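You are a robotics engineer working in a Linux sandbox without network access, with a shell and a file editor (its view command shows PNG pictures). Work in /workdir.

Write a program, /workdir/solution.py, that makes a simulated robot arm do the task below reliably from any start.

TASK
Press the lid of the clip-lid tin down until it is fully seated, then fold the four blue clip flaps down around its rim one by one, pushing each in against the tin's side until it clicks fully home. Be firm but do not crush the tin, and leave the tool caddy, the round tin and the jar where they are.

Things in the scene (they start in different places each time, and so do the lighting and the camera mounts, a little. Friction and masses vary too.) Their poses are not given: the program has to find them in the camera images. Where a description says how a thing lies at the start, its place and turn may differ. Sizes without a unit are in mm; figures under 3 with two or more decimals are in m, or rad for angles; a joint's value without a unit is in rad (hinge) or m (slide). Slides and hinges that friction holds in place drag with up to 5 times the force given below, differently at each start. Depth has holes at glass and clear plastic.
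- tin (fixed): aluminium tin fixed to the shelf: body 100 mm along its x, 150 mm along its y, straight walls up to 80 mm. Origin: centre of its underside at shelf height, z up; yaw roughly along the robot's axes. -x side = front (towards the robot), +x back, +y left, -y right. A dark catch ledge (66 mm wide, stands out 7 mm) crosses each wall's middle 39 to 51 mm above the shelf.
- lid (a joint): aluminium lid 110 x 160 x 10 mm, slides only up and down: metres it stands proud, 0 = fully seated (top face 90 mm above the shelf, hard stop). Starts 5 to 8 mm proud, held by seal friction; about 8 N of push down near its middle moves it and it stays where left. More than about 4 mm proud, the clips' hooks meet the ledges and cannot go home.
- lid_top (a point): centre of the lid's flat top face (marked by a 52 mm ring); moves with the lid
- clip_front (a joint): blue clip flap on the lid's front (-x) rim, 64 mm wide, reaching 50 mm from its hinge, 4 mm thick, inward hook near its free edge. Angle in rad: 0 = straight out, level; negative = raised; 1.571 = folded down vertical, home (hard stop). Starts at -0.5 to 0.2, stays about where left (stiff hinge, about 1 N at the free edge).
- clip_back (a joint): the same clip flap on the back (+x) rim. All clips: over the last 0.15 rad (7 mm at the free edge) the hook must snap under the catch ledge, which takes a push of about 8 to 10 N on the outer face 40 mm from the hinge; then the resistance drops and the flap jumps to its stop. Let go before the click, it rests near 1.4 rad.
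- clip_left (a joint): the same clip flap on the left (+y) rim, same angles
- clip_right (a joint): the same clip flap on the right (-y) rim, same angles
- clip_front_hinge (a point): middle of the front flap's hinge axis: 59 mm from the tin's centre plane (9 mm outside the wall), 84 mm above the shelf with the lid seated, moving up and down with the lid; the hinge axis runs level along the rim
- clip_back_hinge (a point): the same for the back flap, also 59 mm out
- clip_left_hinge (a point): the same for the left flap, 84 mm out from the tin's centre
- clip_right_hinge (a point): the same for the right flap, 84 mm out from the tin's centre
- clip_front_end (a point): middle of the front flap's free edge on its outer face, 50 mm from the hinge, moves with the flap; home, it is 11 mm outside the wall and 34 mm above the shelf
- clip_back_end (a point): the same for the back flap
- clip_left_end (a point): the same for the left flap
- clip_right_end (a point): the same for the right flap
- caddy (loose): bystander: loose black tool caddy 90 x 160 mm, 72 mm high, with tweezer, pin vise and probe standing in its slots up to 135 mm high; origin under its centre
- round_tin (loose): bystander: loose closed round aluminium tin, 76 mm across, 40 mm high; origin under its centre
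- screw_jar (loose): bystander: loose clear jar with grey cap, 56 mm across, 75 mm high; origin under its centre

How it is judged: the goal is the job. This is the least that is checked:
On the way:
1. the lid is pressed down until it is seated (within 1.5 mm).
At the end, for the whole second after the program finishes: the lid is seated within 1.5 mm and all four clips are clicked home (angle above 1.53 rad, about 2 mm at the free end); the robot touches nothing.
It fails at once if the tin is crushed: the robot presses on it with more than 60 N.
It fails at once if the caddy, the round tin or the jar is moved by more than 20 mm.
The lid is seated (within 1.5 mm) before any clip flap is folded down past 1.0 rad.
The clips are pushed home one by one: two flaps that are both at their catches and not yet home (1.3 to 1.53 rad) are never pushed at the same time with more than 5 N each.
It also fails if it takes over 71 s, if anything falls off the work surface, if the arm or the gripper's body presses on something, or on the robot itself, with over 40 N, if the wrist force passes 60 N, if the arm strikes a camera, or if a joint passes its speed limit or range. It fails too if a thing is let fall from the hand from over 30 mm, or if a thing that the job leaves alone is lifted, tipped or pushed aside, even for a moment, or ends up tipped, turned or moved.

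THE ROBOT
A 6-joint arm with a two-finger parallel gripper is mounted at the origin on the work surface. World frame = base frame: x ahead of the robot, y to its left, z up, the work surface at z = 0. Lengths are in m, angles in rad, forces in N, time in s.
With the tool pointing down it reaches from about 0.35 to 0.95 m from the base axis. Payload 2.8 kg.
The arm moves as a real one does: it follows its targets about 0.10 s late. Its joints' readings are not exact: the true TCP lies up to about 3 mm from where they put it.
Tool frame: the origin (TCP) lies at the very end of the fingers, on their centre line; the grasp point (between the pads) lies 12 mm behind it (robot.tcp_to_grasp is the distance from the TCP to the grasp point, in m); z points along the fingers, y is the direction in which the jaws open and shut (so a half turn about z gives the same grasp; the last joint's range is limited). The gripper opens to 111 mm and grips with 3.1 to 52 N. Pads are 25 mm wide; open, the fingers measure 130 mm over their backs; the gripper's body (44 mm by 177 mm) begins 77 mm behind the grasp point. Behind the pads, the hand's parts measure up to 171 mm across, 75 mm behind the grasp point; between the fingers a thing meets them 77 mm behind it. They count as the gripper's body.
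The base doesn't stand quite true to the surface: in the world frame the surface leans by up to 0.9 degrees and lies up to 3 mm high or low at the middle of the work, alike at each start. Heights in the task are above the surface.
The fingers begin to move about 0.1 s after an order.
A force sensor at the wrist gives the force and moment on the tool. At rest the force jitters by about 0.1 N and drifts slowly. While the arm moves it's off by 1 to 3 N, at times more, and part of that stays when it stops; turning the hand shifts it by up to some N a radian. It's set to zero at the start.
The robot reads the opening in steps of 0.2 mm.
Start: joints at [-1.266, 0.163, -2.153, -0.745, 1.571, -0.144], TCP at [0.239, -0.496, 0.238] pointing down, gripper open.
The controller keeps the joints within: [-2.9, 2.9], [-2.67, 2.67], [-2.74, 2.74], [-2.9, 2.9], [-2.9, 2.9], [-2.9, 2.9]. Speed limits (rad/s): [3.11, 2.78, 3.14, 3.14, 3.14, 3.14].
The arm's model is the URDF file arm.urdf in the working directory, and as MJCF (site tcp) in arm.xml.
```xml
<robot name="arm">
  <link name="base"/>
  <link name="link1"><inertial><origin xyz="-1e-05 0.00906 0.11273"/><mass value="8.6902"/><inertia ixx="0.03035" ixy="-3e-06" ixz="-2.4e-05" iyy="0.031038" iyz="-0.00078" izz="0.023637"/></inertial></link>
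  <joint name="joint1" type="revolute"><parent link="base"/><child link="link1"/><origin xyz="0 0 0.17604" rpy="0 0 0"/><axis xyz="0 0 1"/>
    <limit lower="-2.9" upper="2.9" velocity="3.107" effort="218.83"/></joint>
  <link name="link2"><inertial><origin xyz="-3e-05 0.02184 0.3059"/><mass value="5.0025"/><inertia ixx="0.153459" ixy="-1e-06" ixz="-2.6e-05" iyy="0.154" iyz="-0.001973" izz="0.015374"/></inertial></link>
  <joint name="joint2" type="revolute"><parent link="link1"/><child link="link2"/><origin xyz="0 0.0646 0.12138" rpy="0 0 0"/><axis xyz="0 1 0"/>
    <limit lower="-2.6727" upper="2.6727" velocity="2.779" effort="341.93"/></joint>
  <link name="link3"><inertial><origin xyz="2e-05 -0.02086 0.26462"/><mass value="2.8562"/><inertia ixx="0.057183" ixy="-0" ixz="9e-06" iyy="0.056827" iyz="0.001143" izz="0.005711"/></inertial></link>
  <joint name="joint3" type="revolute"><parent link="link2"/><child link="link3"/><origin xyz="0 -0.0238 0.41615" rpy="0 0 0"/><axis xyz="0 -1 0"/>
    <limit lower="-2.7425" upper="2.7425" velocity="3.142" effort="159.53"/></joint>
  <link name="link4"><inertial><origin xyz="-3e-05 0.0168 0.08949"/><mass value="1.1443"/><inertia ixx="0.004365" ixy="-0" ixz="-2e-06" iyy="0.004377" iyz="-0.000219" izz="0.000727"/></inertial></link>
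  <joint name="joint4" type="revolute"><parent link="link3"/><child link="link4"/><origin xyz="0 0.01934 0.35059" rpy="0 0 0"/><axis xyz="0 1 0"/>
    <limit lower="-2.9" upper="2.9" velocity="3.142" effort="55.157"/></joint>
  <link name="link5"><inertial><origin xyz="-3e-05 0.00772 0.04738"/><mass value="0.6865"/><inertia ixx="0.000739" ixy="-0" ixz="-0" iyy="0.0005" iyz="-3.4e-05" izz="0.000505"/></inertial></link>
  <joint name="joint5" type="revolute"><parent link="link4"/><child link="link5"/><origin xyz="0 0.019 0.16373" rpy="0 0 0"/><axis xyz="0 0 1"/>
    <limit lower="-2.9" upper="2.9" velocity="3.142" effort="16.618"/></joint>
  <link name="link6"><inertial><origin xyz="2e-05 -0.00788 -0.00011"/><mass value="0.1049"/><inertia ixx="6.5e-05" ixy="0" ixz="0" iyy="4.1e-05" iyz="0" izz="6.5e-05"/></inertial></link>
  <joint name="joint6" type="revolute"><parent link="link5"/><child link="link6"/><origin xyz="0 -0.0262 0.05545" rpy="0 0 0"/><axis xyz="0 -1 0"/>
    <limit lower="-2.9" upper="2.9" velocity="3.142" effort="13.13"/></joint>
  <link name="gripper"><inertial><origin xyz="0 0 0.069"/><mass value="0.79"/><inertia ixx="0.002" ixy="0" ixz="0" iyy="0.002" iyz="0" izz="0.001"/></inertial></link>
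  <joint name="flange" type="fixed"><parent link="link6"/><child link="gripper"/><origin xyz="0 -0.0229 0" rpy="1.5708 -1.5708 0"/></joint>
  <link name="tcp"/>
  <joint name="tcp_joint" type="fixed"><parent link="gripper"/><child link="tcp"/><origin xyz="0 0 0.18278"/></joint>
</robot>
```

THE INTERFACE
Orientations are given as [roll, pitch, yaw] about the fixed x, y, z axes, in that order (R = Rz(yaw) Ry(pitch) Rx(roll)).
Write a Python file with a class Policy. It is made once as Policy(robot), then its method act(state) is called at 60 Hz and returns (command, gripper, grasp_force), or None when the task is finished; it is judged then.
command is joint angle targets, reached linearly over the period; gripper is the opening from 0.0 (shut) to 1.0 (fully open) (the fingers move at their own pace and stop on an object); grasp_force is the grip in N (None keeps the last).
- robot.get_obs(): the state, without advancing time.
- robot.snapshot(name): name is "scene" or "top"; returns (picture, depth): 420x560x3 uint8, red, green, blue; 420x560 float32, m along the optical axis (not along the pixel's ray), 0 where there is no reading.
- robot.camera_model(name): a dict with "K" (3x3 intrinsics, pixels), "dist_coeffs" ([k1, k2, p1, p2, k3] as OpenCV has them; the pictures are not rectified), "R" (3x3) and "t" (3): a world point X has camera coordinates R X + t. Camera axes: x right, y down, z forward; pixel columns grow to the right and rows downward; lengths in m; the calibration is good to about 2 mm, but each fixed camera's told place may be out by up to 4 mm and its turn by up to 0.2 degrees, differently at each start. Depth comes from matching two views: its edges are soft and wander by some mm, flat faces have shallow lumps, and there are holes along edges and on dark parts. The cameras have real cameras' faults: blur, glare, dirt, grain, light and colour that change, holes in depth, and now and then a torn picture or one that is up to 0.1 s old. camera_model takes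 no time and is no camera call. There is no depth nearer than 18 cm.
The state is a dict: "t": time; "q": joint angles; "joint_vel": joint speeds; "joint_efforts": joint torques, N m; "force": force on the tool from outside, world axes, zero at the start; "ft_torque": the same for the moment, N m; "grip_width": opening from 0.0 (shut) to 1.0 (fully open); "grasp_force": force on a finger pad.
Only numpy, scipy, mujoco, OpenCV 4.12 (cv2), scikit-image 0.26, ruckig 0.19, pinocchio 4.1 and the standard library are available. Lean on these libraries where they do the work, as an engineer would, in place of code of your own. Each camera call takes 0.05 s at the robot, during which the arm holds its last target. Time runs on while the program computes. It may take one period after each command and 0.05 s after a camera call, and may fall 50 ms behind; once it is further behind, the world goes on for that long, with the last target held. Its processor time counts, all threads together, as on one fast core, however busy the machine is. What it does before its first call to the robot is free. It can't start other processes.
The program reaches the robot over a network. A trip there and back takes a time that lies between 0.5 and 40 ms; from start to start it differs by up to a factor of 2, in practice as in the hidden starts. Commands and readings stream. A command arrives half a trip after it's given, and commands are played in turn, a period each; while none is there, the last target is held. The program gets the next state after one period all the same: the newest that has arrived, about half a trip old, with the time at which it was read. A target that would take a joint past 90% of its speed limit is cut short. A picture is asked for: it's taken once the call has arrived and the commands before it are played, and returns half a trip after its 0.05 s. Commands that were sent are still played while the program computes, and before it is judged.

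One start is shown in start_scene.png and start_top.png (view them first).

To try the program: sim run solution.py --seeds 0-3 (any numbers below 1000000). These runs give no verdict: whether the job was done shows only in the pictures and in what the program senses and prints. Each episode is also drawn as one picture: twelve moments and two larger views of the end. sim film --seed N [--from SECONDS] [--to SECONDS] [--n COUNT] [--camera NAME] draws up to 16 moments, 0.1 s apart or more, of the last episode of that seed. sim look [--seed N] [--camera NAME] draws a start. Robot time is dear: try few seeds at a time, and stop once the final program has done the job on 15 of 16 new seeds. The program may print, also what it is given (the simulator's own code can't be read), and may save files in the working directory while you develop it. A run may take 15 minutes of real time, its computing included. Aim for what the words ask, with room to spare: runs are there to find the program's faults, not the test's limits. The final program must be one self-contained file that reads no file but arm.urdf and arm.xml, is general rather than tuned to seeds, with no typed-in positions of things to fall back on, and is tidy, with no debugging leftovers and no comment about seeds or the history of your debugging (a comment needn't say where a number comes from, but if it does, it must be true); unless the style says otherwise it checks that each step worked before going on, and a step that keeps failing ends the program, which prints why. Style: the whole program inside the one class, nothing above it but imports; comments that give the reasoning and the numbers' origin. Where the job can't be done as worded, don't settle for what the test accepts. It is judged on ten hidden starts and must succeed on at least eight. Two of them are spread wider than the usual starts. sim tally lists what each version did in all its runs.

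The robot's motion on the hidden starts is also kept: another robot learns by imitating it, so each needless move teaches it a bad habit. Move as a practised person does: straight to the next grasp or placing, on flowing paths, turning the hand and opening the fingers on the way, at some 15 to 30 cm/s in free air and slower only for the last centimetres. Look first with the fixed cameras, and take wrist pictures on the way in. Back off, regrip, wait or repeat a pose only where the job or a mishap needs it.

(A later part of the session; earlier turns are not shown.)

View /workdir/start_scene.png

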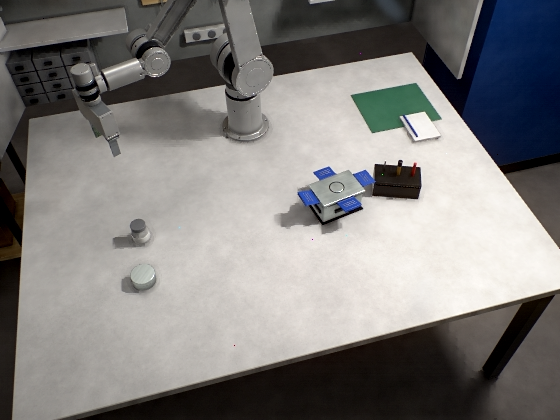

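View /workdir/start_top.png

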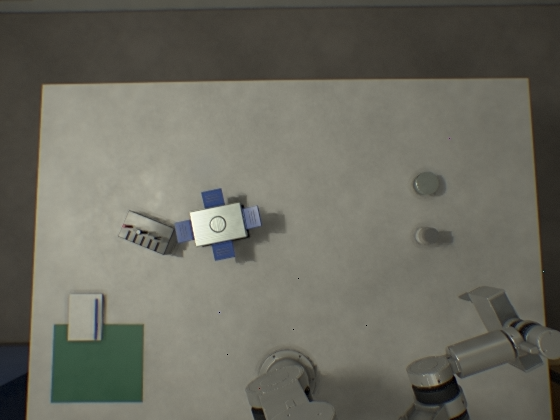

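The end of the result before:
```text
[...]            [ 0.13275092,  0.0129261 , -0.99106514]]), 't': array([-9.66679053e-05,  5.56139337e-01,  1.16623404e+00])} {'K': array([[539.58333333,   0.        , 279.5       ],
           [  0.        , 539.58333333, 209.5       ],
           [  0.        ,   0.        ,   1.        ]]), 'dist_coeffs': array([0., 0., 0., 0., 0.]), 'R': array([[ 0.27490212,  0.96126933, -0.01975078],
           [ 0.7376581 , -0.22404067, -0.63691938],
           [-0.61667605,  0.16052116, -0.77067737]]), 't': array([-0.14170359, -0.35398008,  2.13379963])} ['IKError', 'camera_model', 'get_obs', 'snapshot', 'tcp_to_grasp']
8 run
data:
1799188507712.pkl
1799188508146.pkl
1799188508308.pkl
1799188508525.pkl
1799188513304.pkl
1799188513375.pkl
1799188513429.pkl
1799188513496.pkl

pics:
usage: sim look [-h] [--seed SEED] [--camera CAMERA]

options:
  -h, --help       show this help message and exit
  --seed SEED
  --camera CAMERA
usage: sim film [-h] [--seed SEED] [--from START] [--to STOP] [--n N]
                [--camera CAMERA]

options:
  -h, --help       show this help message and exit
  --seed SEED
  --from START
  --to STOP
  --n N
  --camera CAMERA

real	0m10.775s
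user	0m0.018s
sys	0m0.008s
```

```bash
cd /workdir/data; mv *508146.pkl s0.pkl; mv *508308.pkl s1.pkl; mv *508525.pkl s2.pkl; mv *507712.pkl s3.pkl; mv *513496.pkl s4.pkl; mv *513375.pkl s5.pkl; mv *513304.pkl s6.pkl; mv *513429.pkl s7.pkl; cd ..
cat > v.py <<'E'
import pickle,numpy as np,cv2
rows=[];full=[]
for s in range(8):
    d=pickle.load(open(f'data/s{s}.pkl','rb'));row=[]
    c=None
    for n in('top','scene'):
        im,dp=d[n][0];m=d[n+'_m']
        uv=np.stack(np.meshgrid(np.arange(560.),np.arange(420.)),-1).reshape(-1,1,2)
        r=cv2.undistortPoints(uv,m['K'],m['dist_coeffs']).reshape(420,560,2)
        P=(np.dstack([r,np.ones((420,560))])*dp[...,None]-m['t'])@m['R']
        if c is None:
            f=im.astype(int);b=(f[...,2]-f[...,0]>30)&(P[...,2]>.06)&(P[...,2]<.15)&(dp>0)&(P[...,0]>.2)
            c=P[b].mean(0);print(s,c);full.append(im)
        p=cv2.projectPoints(c[None],cv2.Rodrigues(m['R'])[0],m['t'],m['K'],m['dist_coeffs'])[0].ravel().astype(int)
        sl=np.s_[p[1]-55:p[1]+55,p[0]-60:p[0]+60]
        h=cv2.applyColorMap(np.clip(P[...,2]/.14*255,0,255).astype('u1'),cv2.COLORMAP_TURBO)[...,::-1].copy();h[dp==0]=0
        row+=[cv2.resize(x[sl],None,fx=4,fy=4,interpolation=cv2.INTER_NEAREST) for x in(im,h)]
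    rows.append(np.hstack(row))
cv2.imwrite('a.png',np.vstack(rows[:4])[...,::-1]);cv2.imwrite('b.png',np.vstack(rows[4:])[...,::-1])
cv2.imwrite('c.png',np.vstack([np.hstack(full[:3]),np.hstack(full[3:6]),np.hstack(full[5:])])[...,::-1])
E
python3 v.py
```

View /workdir/a.png

View /workdir/b.png

View /workdir/c.png

```text
0 [ 0.61486758 -0.03648258  0.0904795 ]
1 [0.57691114 0.06008485 0.09212857]
2 [ 0.53999247 -0.00502095  0.10052524]
3 [ 0.51577159 -0.02876151  0.09215499]
4 [0.6023095  0.11714303 0.08860478]
5 [0.52686004 0.17085152 0.09227624]
6 [ 0.5588568  -0.0151565   0.09213285]
7 [0.56069113 0.19277099 0.08942494]
```

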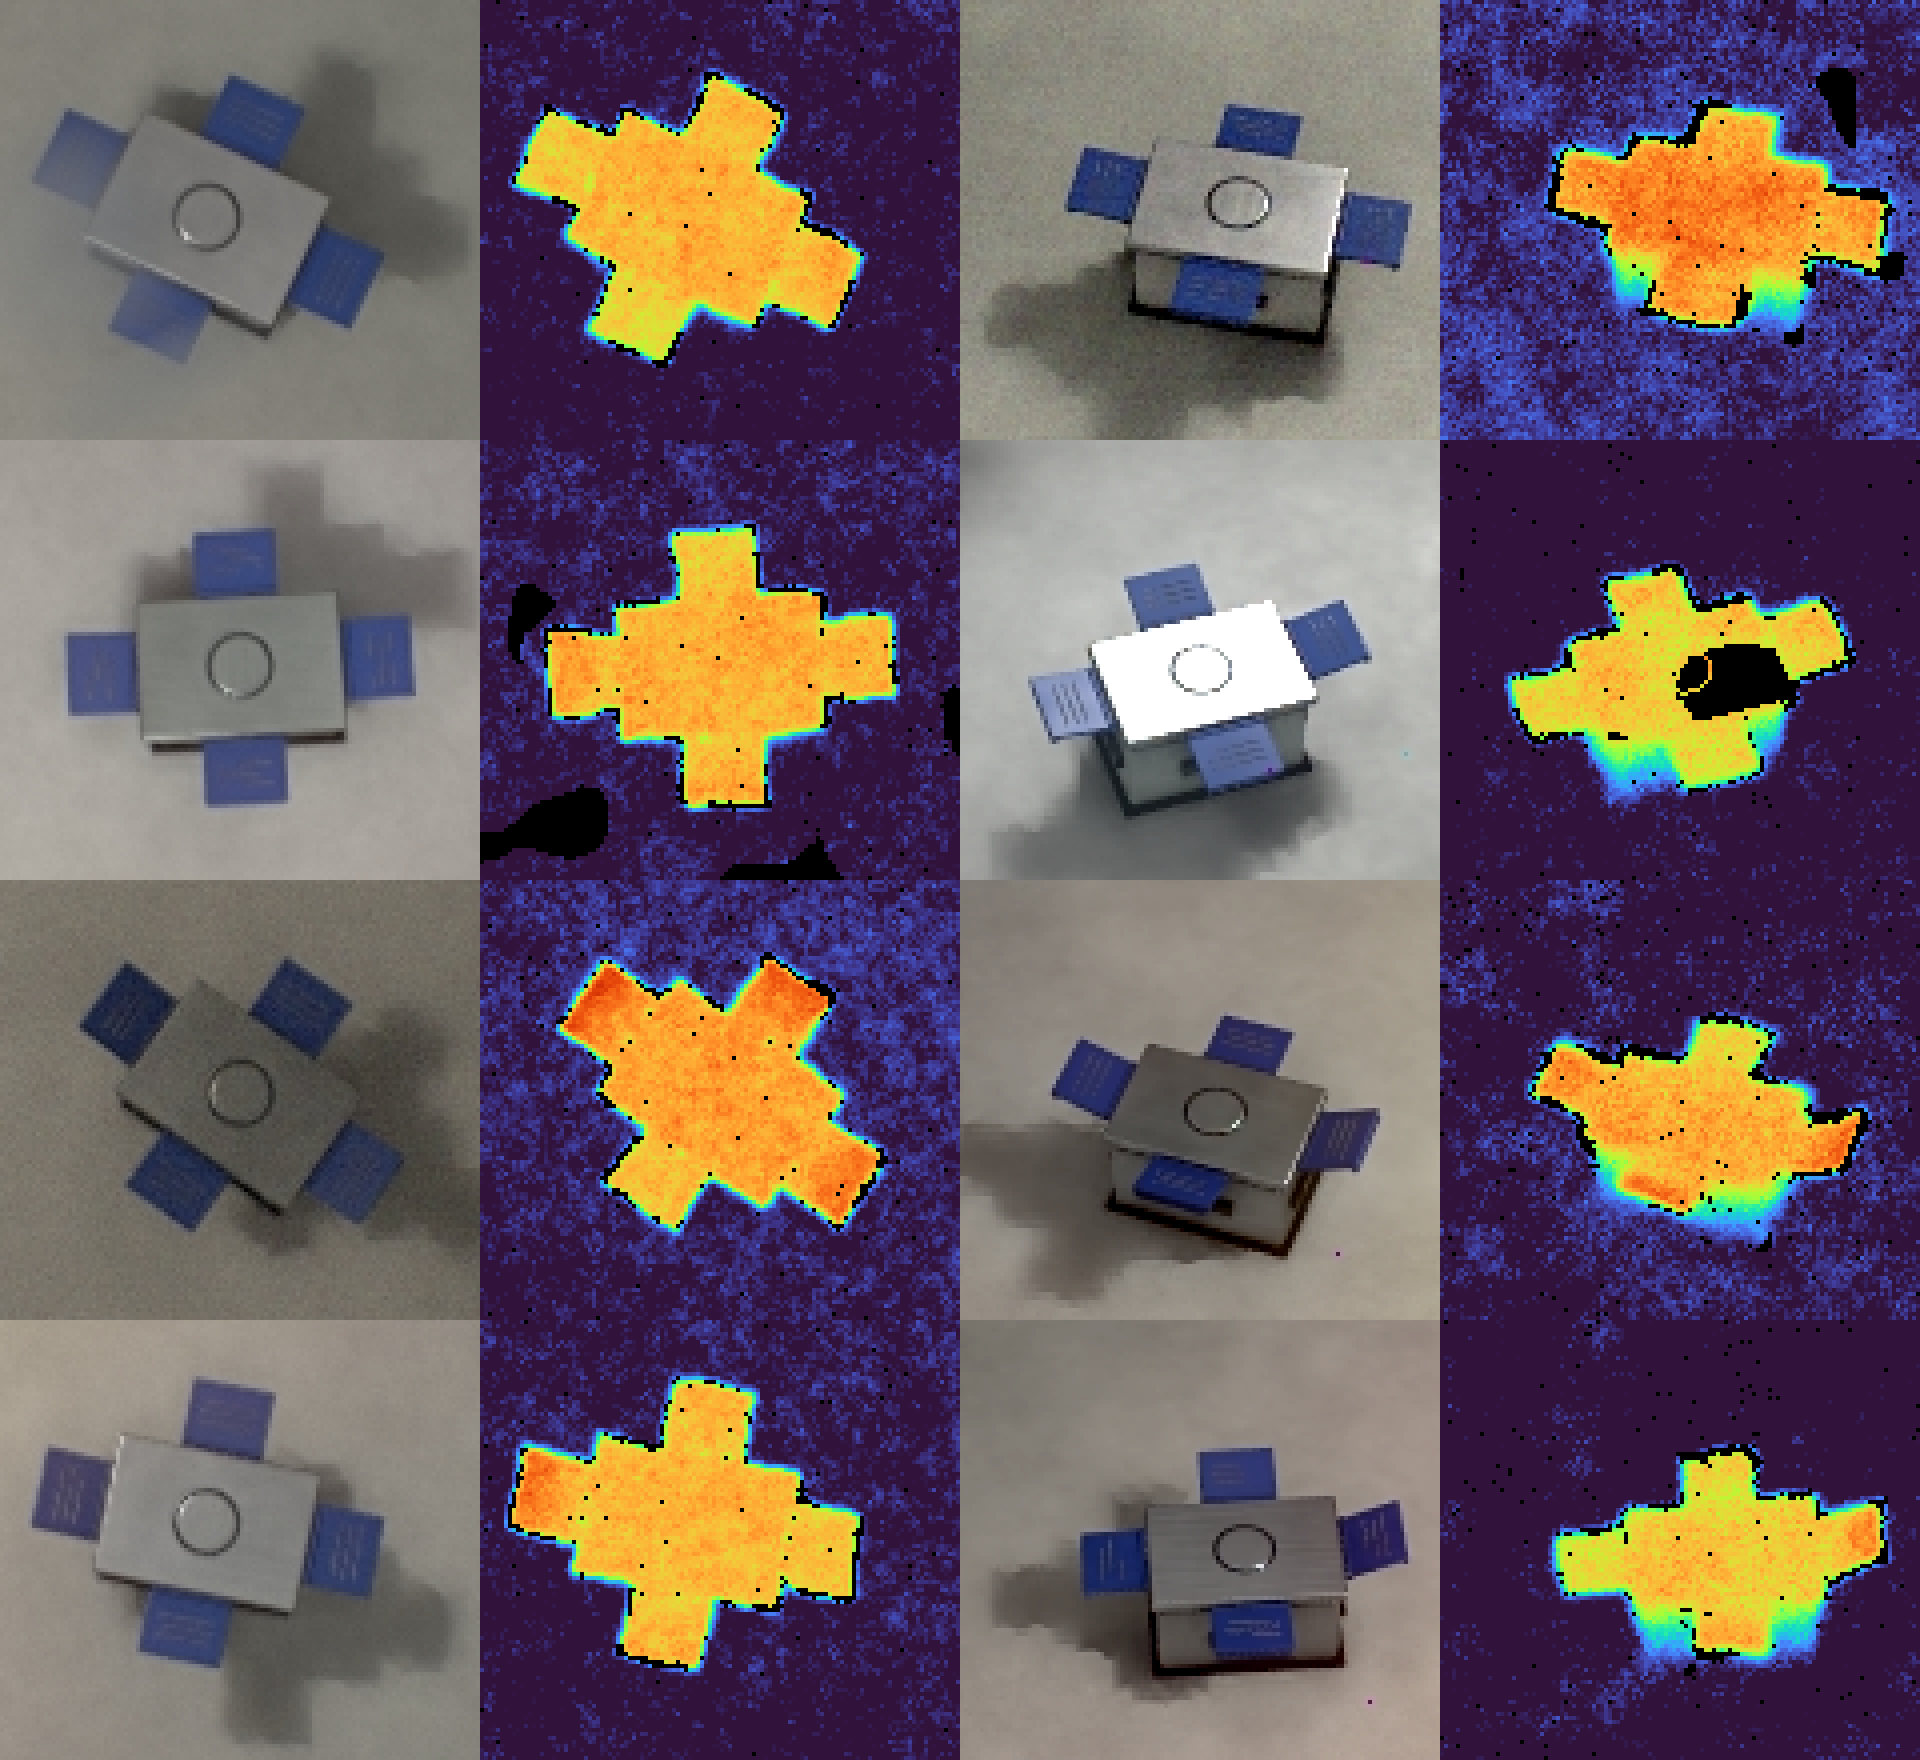

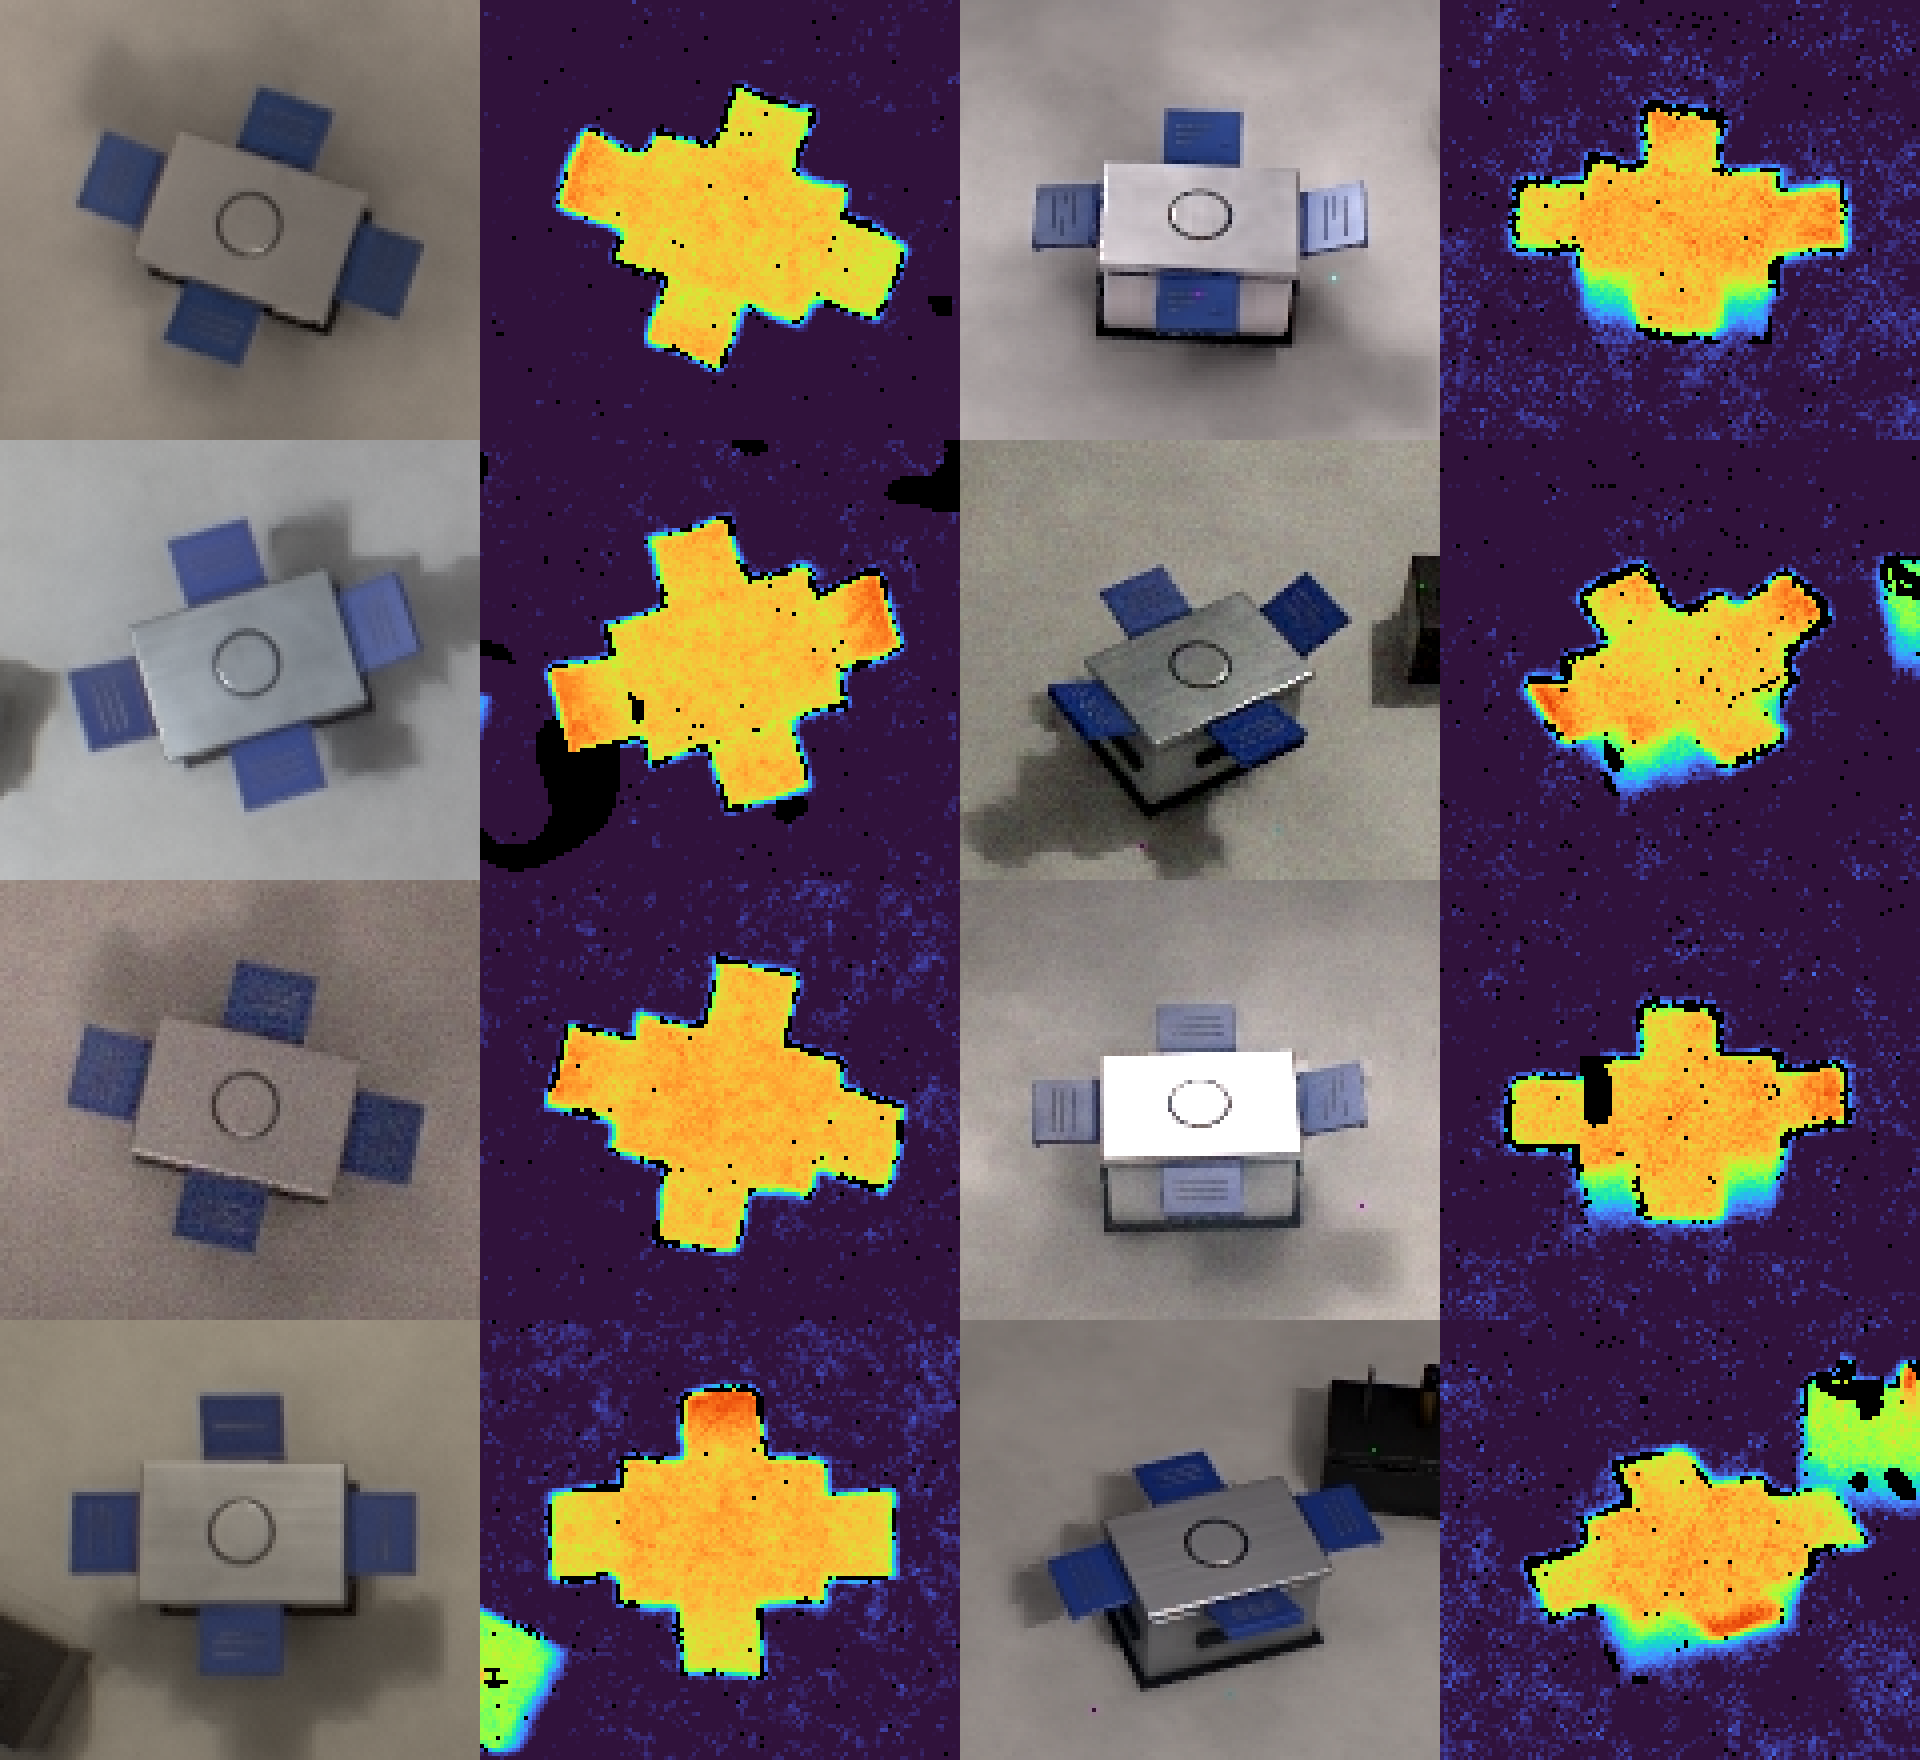

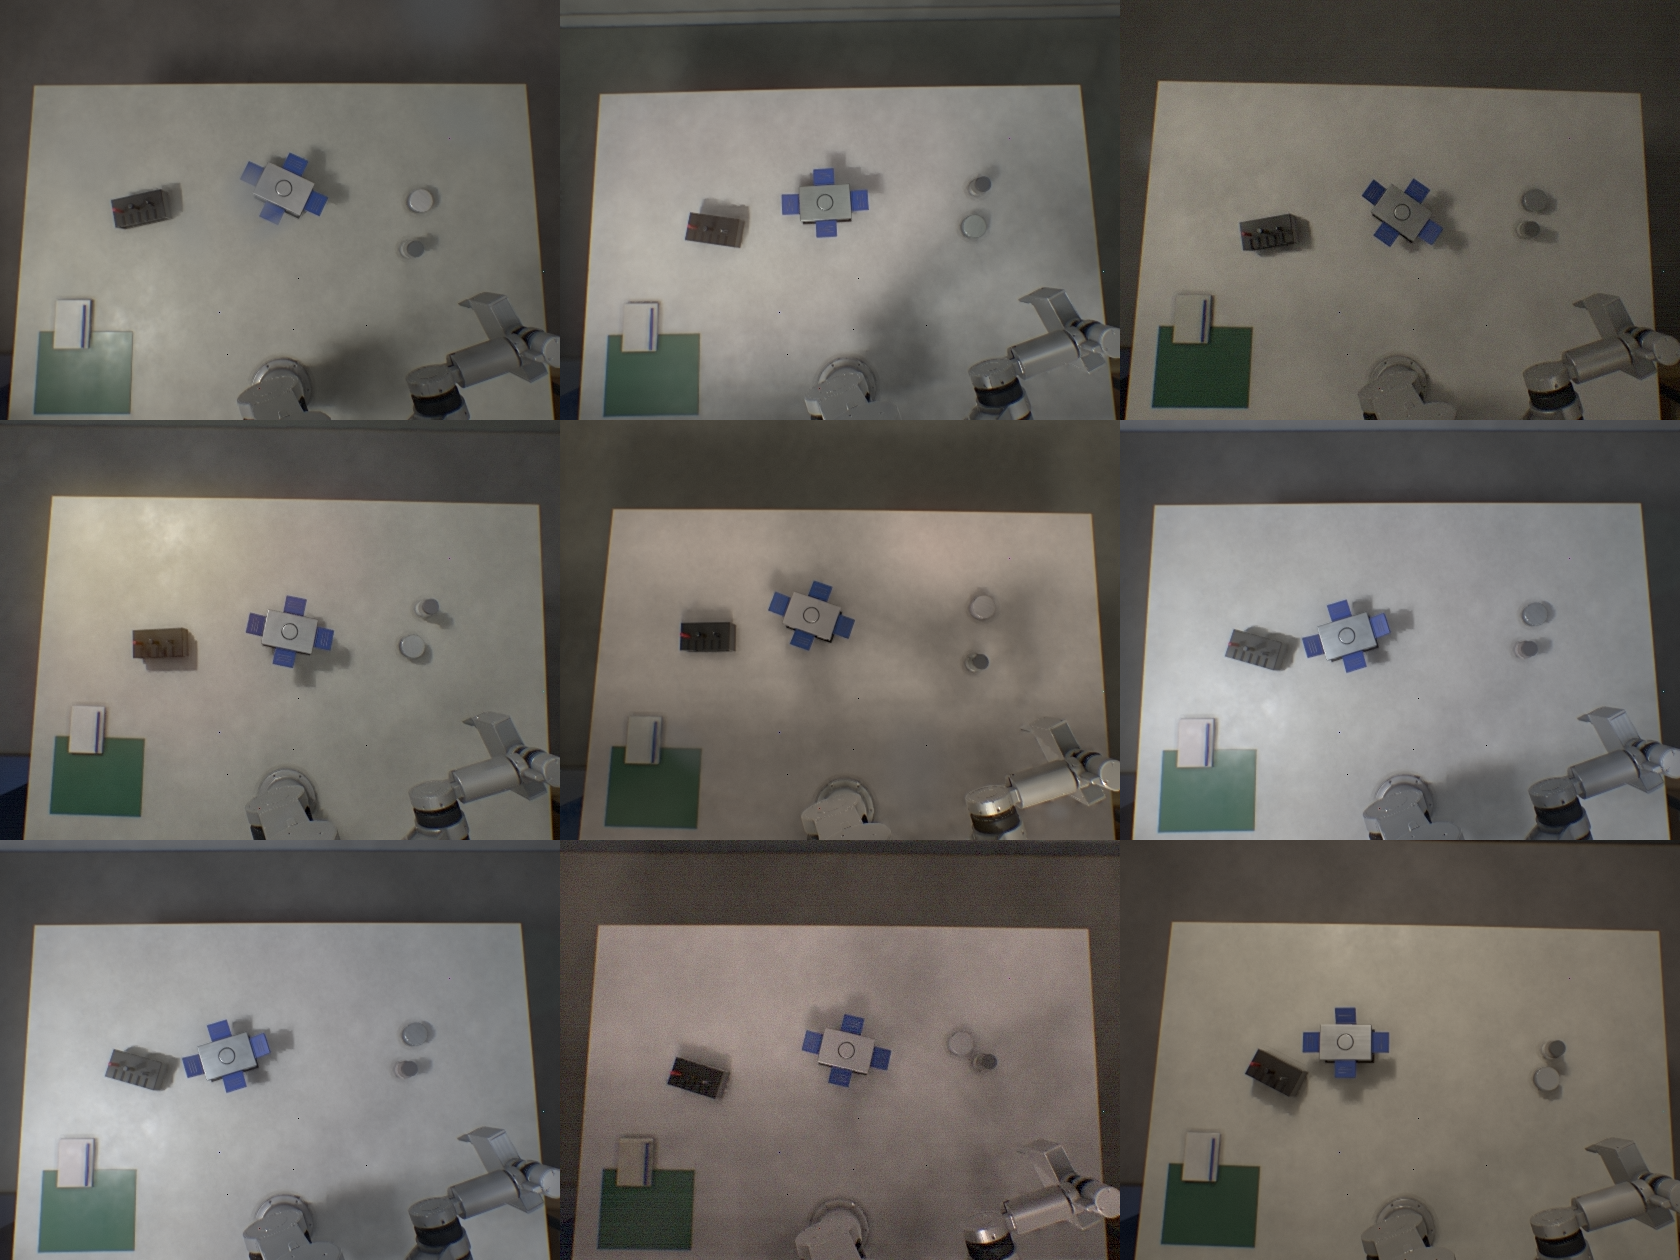

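```bash
cd /workdir; cat > percep.py <<'E'
import cv2
import mujoco
import numpy as np
from scipy.interpolate import BSpline
from scipy.ndimage import gaussian_filter1d
from scipy.optimize import least_squares
from scipy.spatial.transform import Rotation
from scipy.special import expit


class Policy:
    LID_HALF = np.array([0.055, 0.080])
    LID_TOP = 0.090
    HINGE_OUT = np.array([0.059, 0.084])
    HINGE_Z = 0.084
    FLAP_LENGTH = 0.050
    FLAP_HALF = 0.032

    def rays(self, name):
        cam = self.robot.camera_model(name)
        pixels = np.stack(np.meshgrid(np.arange(560.0), np.arange(420.0)), -1)
        xy = cv2.undistortPoints(pixels.reshape(-1, 1, 2), cam["K"], cam["dist_coeffs"])[:, 0]
        return -cam["R"].T @ cam["t"], np.c_[xy, np.ones(len(xy))] @ cam["R"]

    def outline(self, xy):
        a = np.abs(xy)
        reach = self.HINGE_OUT + self.FLAP_LENGTH
        boxes = [self.LID_HALF, (reach[0], self.FLAP_HALF), (self.FLAP_HALF, reach[1])]
        return np.min([np.maximum(a[..., 0] - x, a[..., 1] - y) for x, y in boxes], axis=0)

    @staticmethod
    def local(xy, pose):
        c, s = np.cos(pose[2]), np.sin(pose[2])
        return (xy - pose[:2]) @ np.array([[c, -s], [s, c]])

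    def look(self, name):
        picture, depth = self.robot.snapshot(name)
        eye, rays = self.rays(name)
        depth = depth.ravel()
        points = eye + rays * depth[:, None]
        radius = np.hypot(points[:, 0], points[:, 1])
        keep = (depth > 0) & (points[:, 0] > 0.15) & (radius > 0.2) & (radius < 1.05) & (np.abs(points[:, 2] - 0.06) < 0.1)
        points, rays = points[keep], rays[keep]
        rgb = picture.reshape(-1, 3)[keep].astype(float)
        flat = points[::15]
        plane = np.zeros(3)
        for band in (0.03, 0.015, 0.01):
            A = np.c_[flat[:, :2], np.ones(len(flat))]
            near = np.abs(flat[:, 2] - A @ plane) < band
            plane = np.linalg.lstsq(A[near], flat[near, 2], rcond=None)[0]
        height = points[:, 2] - points[:, :2] @ plane[:2] - plane[2]
        blue = rgb[:, 2] > 1.2 * rgb[:, :2].max(axis=1) + 5
        tin = (height > 0.082) | (blue & (height > 0.05))
        level = np.where(tin, np.maximum(height, 0.09), 0.092)
        xy = (points + rays * ((level - height) / rays[:, 2])[:, None])[:, :2]
        cell = 0.008
        corner = xy.min(axis=0) - 0.16
        index = ((xy - corner) / cell).round().astype(int)
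        shape = index.max(axis=0) + 21
        grid = np.zeros(shape, np.float32)
        grid[tuple(index.T)] = np.where(tin, 1, -1)
        offsets = np.moveaxis(np.mgrid[-20:21, -20:21], 0, -1) * cell
        best = -np.inf
        for yaw in np.radians(np.arange(-90, 90, 6)):
            d = self.outline(self.local(offsets, np.array([0, 0, yaw])))
            score = cv2.filter2D(grid, -1, np.where(d < 0, 1.0, -1.0 * (d < 0.025)))
            if score.max() > best:
                best = score.max()
                pose = np.r_[corner + cell * np.array(np.unravel_index(score.argmax(), shape)), yaw]
        edge = np.abs(self.outline(self.local(xy, pose))) < 0.02
        fit = least_squares(lambda p: expit(-(self.outline(self.local(xy[edge], p)) + p[3]) / 0.002) - tin[edge], np.r_[pose, 0], x_scale=[1, 1, 10, 1], max_nfev=20)
        return fit.x, np.mean(np.abs(fit.fun) < 0.5), edge.sum(), plane
E
cat > ev.py <<'E'
import pickle,numpy as np,cv2,time
from percep import Policy
from scipy.ndimage import map_coordinates as mc
np.set_printoptions(precision=1,suppress=True,linewidth=150)
class R:
    def __init__(s,d):s.d=d;s.i=0
    def snapshot(s,n):return s.d[n][s.i]
    def camera_model(s,n):return s.d[n+'_m']
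for s in range(8):
    d=pickle.load(open(f'data/s{s}.pkl','rb'));p=Policy();p.robot=R(d)
    for n in('top','scene'):
      for i in range(2):
        p.robot.i=i;t=time.process_time();x,q,k,pl=p.look(n);t=time.process_time()-t
        m=d[n+'_m'];g=d[n][i][0].mean(2);a=np.linspace(0,6.28,60);z=pl@[x[0],x[1],1]+.0965
        def sc(c):
            uv=cv2.projectPoints(np.c_[x[0]+c[0]+.025*np.cos(a),x[1]+c[1]+.025*np.sin(a),a*0+z],cv2.Rodrigues(m['R'])[0],m['t'],m['K'],m['dist_coeffs'])[0][:,0]
            return mc(g,uv.T[::-1],order=1).mean()
        c=min([(u,v) for u in np.arange(-8,8,.5)*1e-3 for v in np.arange(-8,8,.5)*1e-3],key=sc)
        print(s,n.ljust(5),x*[1e3,1e3,57.3,1e3],round(q,3),k,'plane',pl*1e3,round((z-.0965)*1e3,1),'ring',np.array(c)*1e3,round(t,2))
E
python3 ev.py; sim look --seed 7 --camera xx
```

```text
0 top   [620.7 -10.  -25.7   1.6] 0.975 3907 plane [ 7.1 -2.4 -6.4] -2.0 ring [-1.  2.] 0.46
0 top   [620.8 -10.  -25.7   1.5] 0.978 3859 plane [ 7.2 -2.6 -6.6] -2.1 ring [-1.  2.] 0.45
0 scene [612.3  -8.6 -25.5  -0.2] 0.962 2693 plane [ 3.3 -0.8  3.4] 5.4 ring [-1.5  2. ] 0.43
0 scene [611.8  -7.8 -25.6  -0.4] 0.972 2775 plane [ 5.3 -1.1  2. ] 5.3 ring [-1.  1.] 0.45
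1 top   [577.3  61.3   1.9   1.5] 0.967 3713 plane [ 6.1  0.  -3.3] 0.2 ring [-1.   0.5] 0.45
1 top   [576.7  61.2   2.2   1.2] 0.975 3455 plane [ 6.1  0.4 -3.3] 0.3 ring [-0.5  0.5] 0.45
1 scene [581.   57.4   2.2  -0.9] 0.956 2470 plane [ 7.2 -1.4 -9.3] -5.2 ring [ 0.  -0.5] 0.43
1 scene [582.   56.7   2.4  -0.1] 0.963 2616 plane [ 6.8 -1.4 -9.2] -5.3 ring [-1.   0.5] 0.42
2 top   [548.8  -1.3 -34.3   1.7] 0.978 3858 plane [10.2 -3.7 -2.6] 3.0 ring [-1.   0.5] 0.45
2 top   [548.6  -1.3 -34.4   1.9] 0.978 3785 plane [ 9.8 -3.4 -2.4] 3.0 ring [-1.   0.5] 0.43
2 scene [545.    2.1 -35.1   0.7] 0.924 2540 plane [ 7.2 -0.  -3.7] 0.2 ring [1.5 1.5] 0.44
2 scene [545.    2.4 -34.9   0.7] 0.922 2509 plane [ 7.2  0.2 -3.7] 0.2 ring [1.5 1. ] 0.44
3 top   [529.8   0.4 -10.2   1.5] 0.975 3848 plane [ 7.3 -6.1 -4.3] -0.5 ring [0.5 0.5] 0.45
3 top   [530.1   0.7 -10.2   1.4] 0.972 3811 plane [ 7.7 -6.  -4.5] -0.4 ring [0.  0.5] 0.44
3 scene [529.7   1.5  -9.6   0.1] 0.951 2521 plane [  9.   -4.6 -10.3] -5.6 ring [ 0.5 -0.5] 0.43
3 scene [530.2   1.  -10.3  -0.3] 0.946 2495 plane [  9.2  -5.1 -10.6] -5.8 ring [0. 0.] 0.42
4 top   [603.2 112.7 -18.6   1.3] 0.981 3654 plane [ 6.  -4.2 -9.3] -6.1 ring [-1.  -0.5] 0.44
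4 top   [602.8 112.6 -18.4   1.3] 0.978 3670 plane [ 5.7 -4.2 -9. ] -6.1 ring [-0.5 -0.5] 0.43
4 scene [601.2 113.  -17.2  -0.2] 0.942 2595 plane [ 4.4 -2.2 -3.7] -1.3 ring [-3.  1.] 0.44
4 scene [600.5 113.7 -17.3  -0.1] 0.951 2561 plane [ 5.6 -2.4 -4.6] -1.5 ring [-2.5  0.5] 0.4
5 top   [528.4 170.2  16.8   1. ] 0.975 3688 plane [ 7.2 -3.3 -7. ] -3.7 ring [-1.  -0.5] 0.43
5 top   [528.2 170.3  16.7   1.2] 0.977 3889 plane [ 6.9 -3.3 -6.7] -3.7 ring [-1.  -0.5] 0.44
5 scene [522.5 168.6  16.7  -0.4] 0.939 2307 plane [ 4.7 -4.5 -6.9] -5.2 ring [ 2.5 -1.5] 0.43
5 scene [522.4 169.2  17.   -0.7] 0.919 2408 plane [ 4.9 -4.8 -7.2] -5.4 ring [ 2.5 -2. ] 0.44
6 top   [557.2 -18.4 -12.6   1.1] 0.979 3861 plane [ 8.2 -7.  -7.4] -2.7 ring [-1.   0.5] 0.44
6 top   [556.9 -18.1 -12.5   1. ] 0.984 3851 plane [ 7.3 -6.9 -6.9] -2.7 ring [-0.5  0. ] 0.43
6 scene [561.2 -17.8 -12.2  -0. ] 0.938 2509 plane [ 8.1 -3.9 -7.6] -3.0 ring [-3.5  1. ] 0.4
6 scene [561.2 -18.  -12.3  -0.3] 0.95 2589 plane [ 8.2 -3.8 -7.7] -3.1 ring [-3.5  1. ] 0.42
7 top   [568.8 195.2   1.5   1.7] 0.968 3823 plane [ 9.2 -4.7 -5.5] -1.2 ring [ 0.5 -1. ] 0.44
7 top   [569.1 194.3   1.7   1.7] 0.977 3842 plane [ 9.6 -4.7 -5.7] -1.2 ring [0. 0.] 0.44
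7 scene [570.5 198.2   2.    0.4] 0.94 2608 plane [ 6.  -3.2 -3.4] -0.6 ring [-1.  0.] 0.42
7 scene [570.4 198.8   2.5   0.5] 0.936 2564 plane [ 5.1 -3.  -3. ] -0.7 ring [-1.  -0.5] 0.42
refused: cameras: scene, top
```

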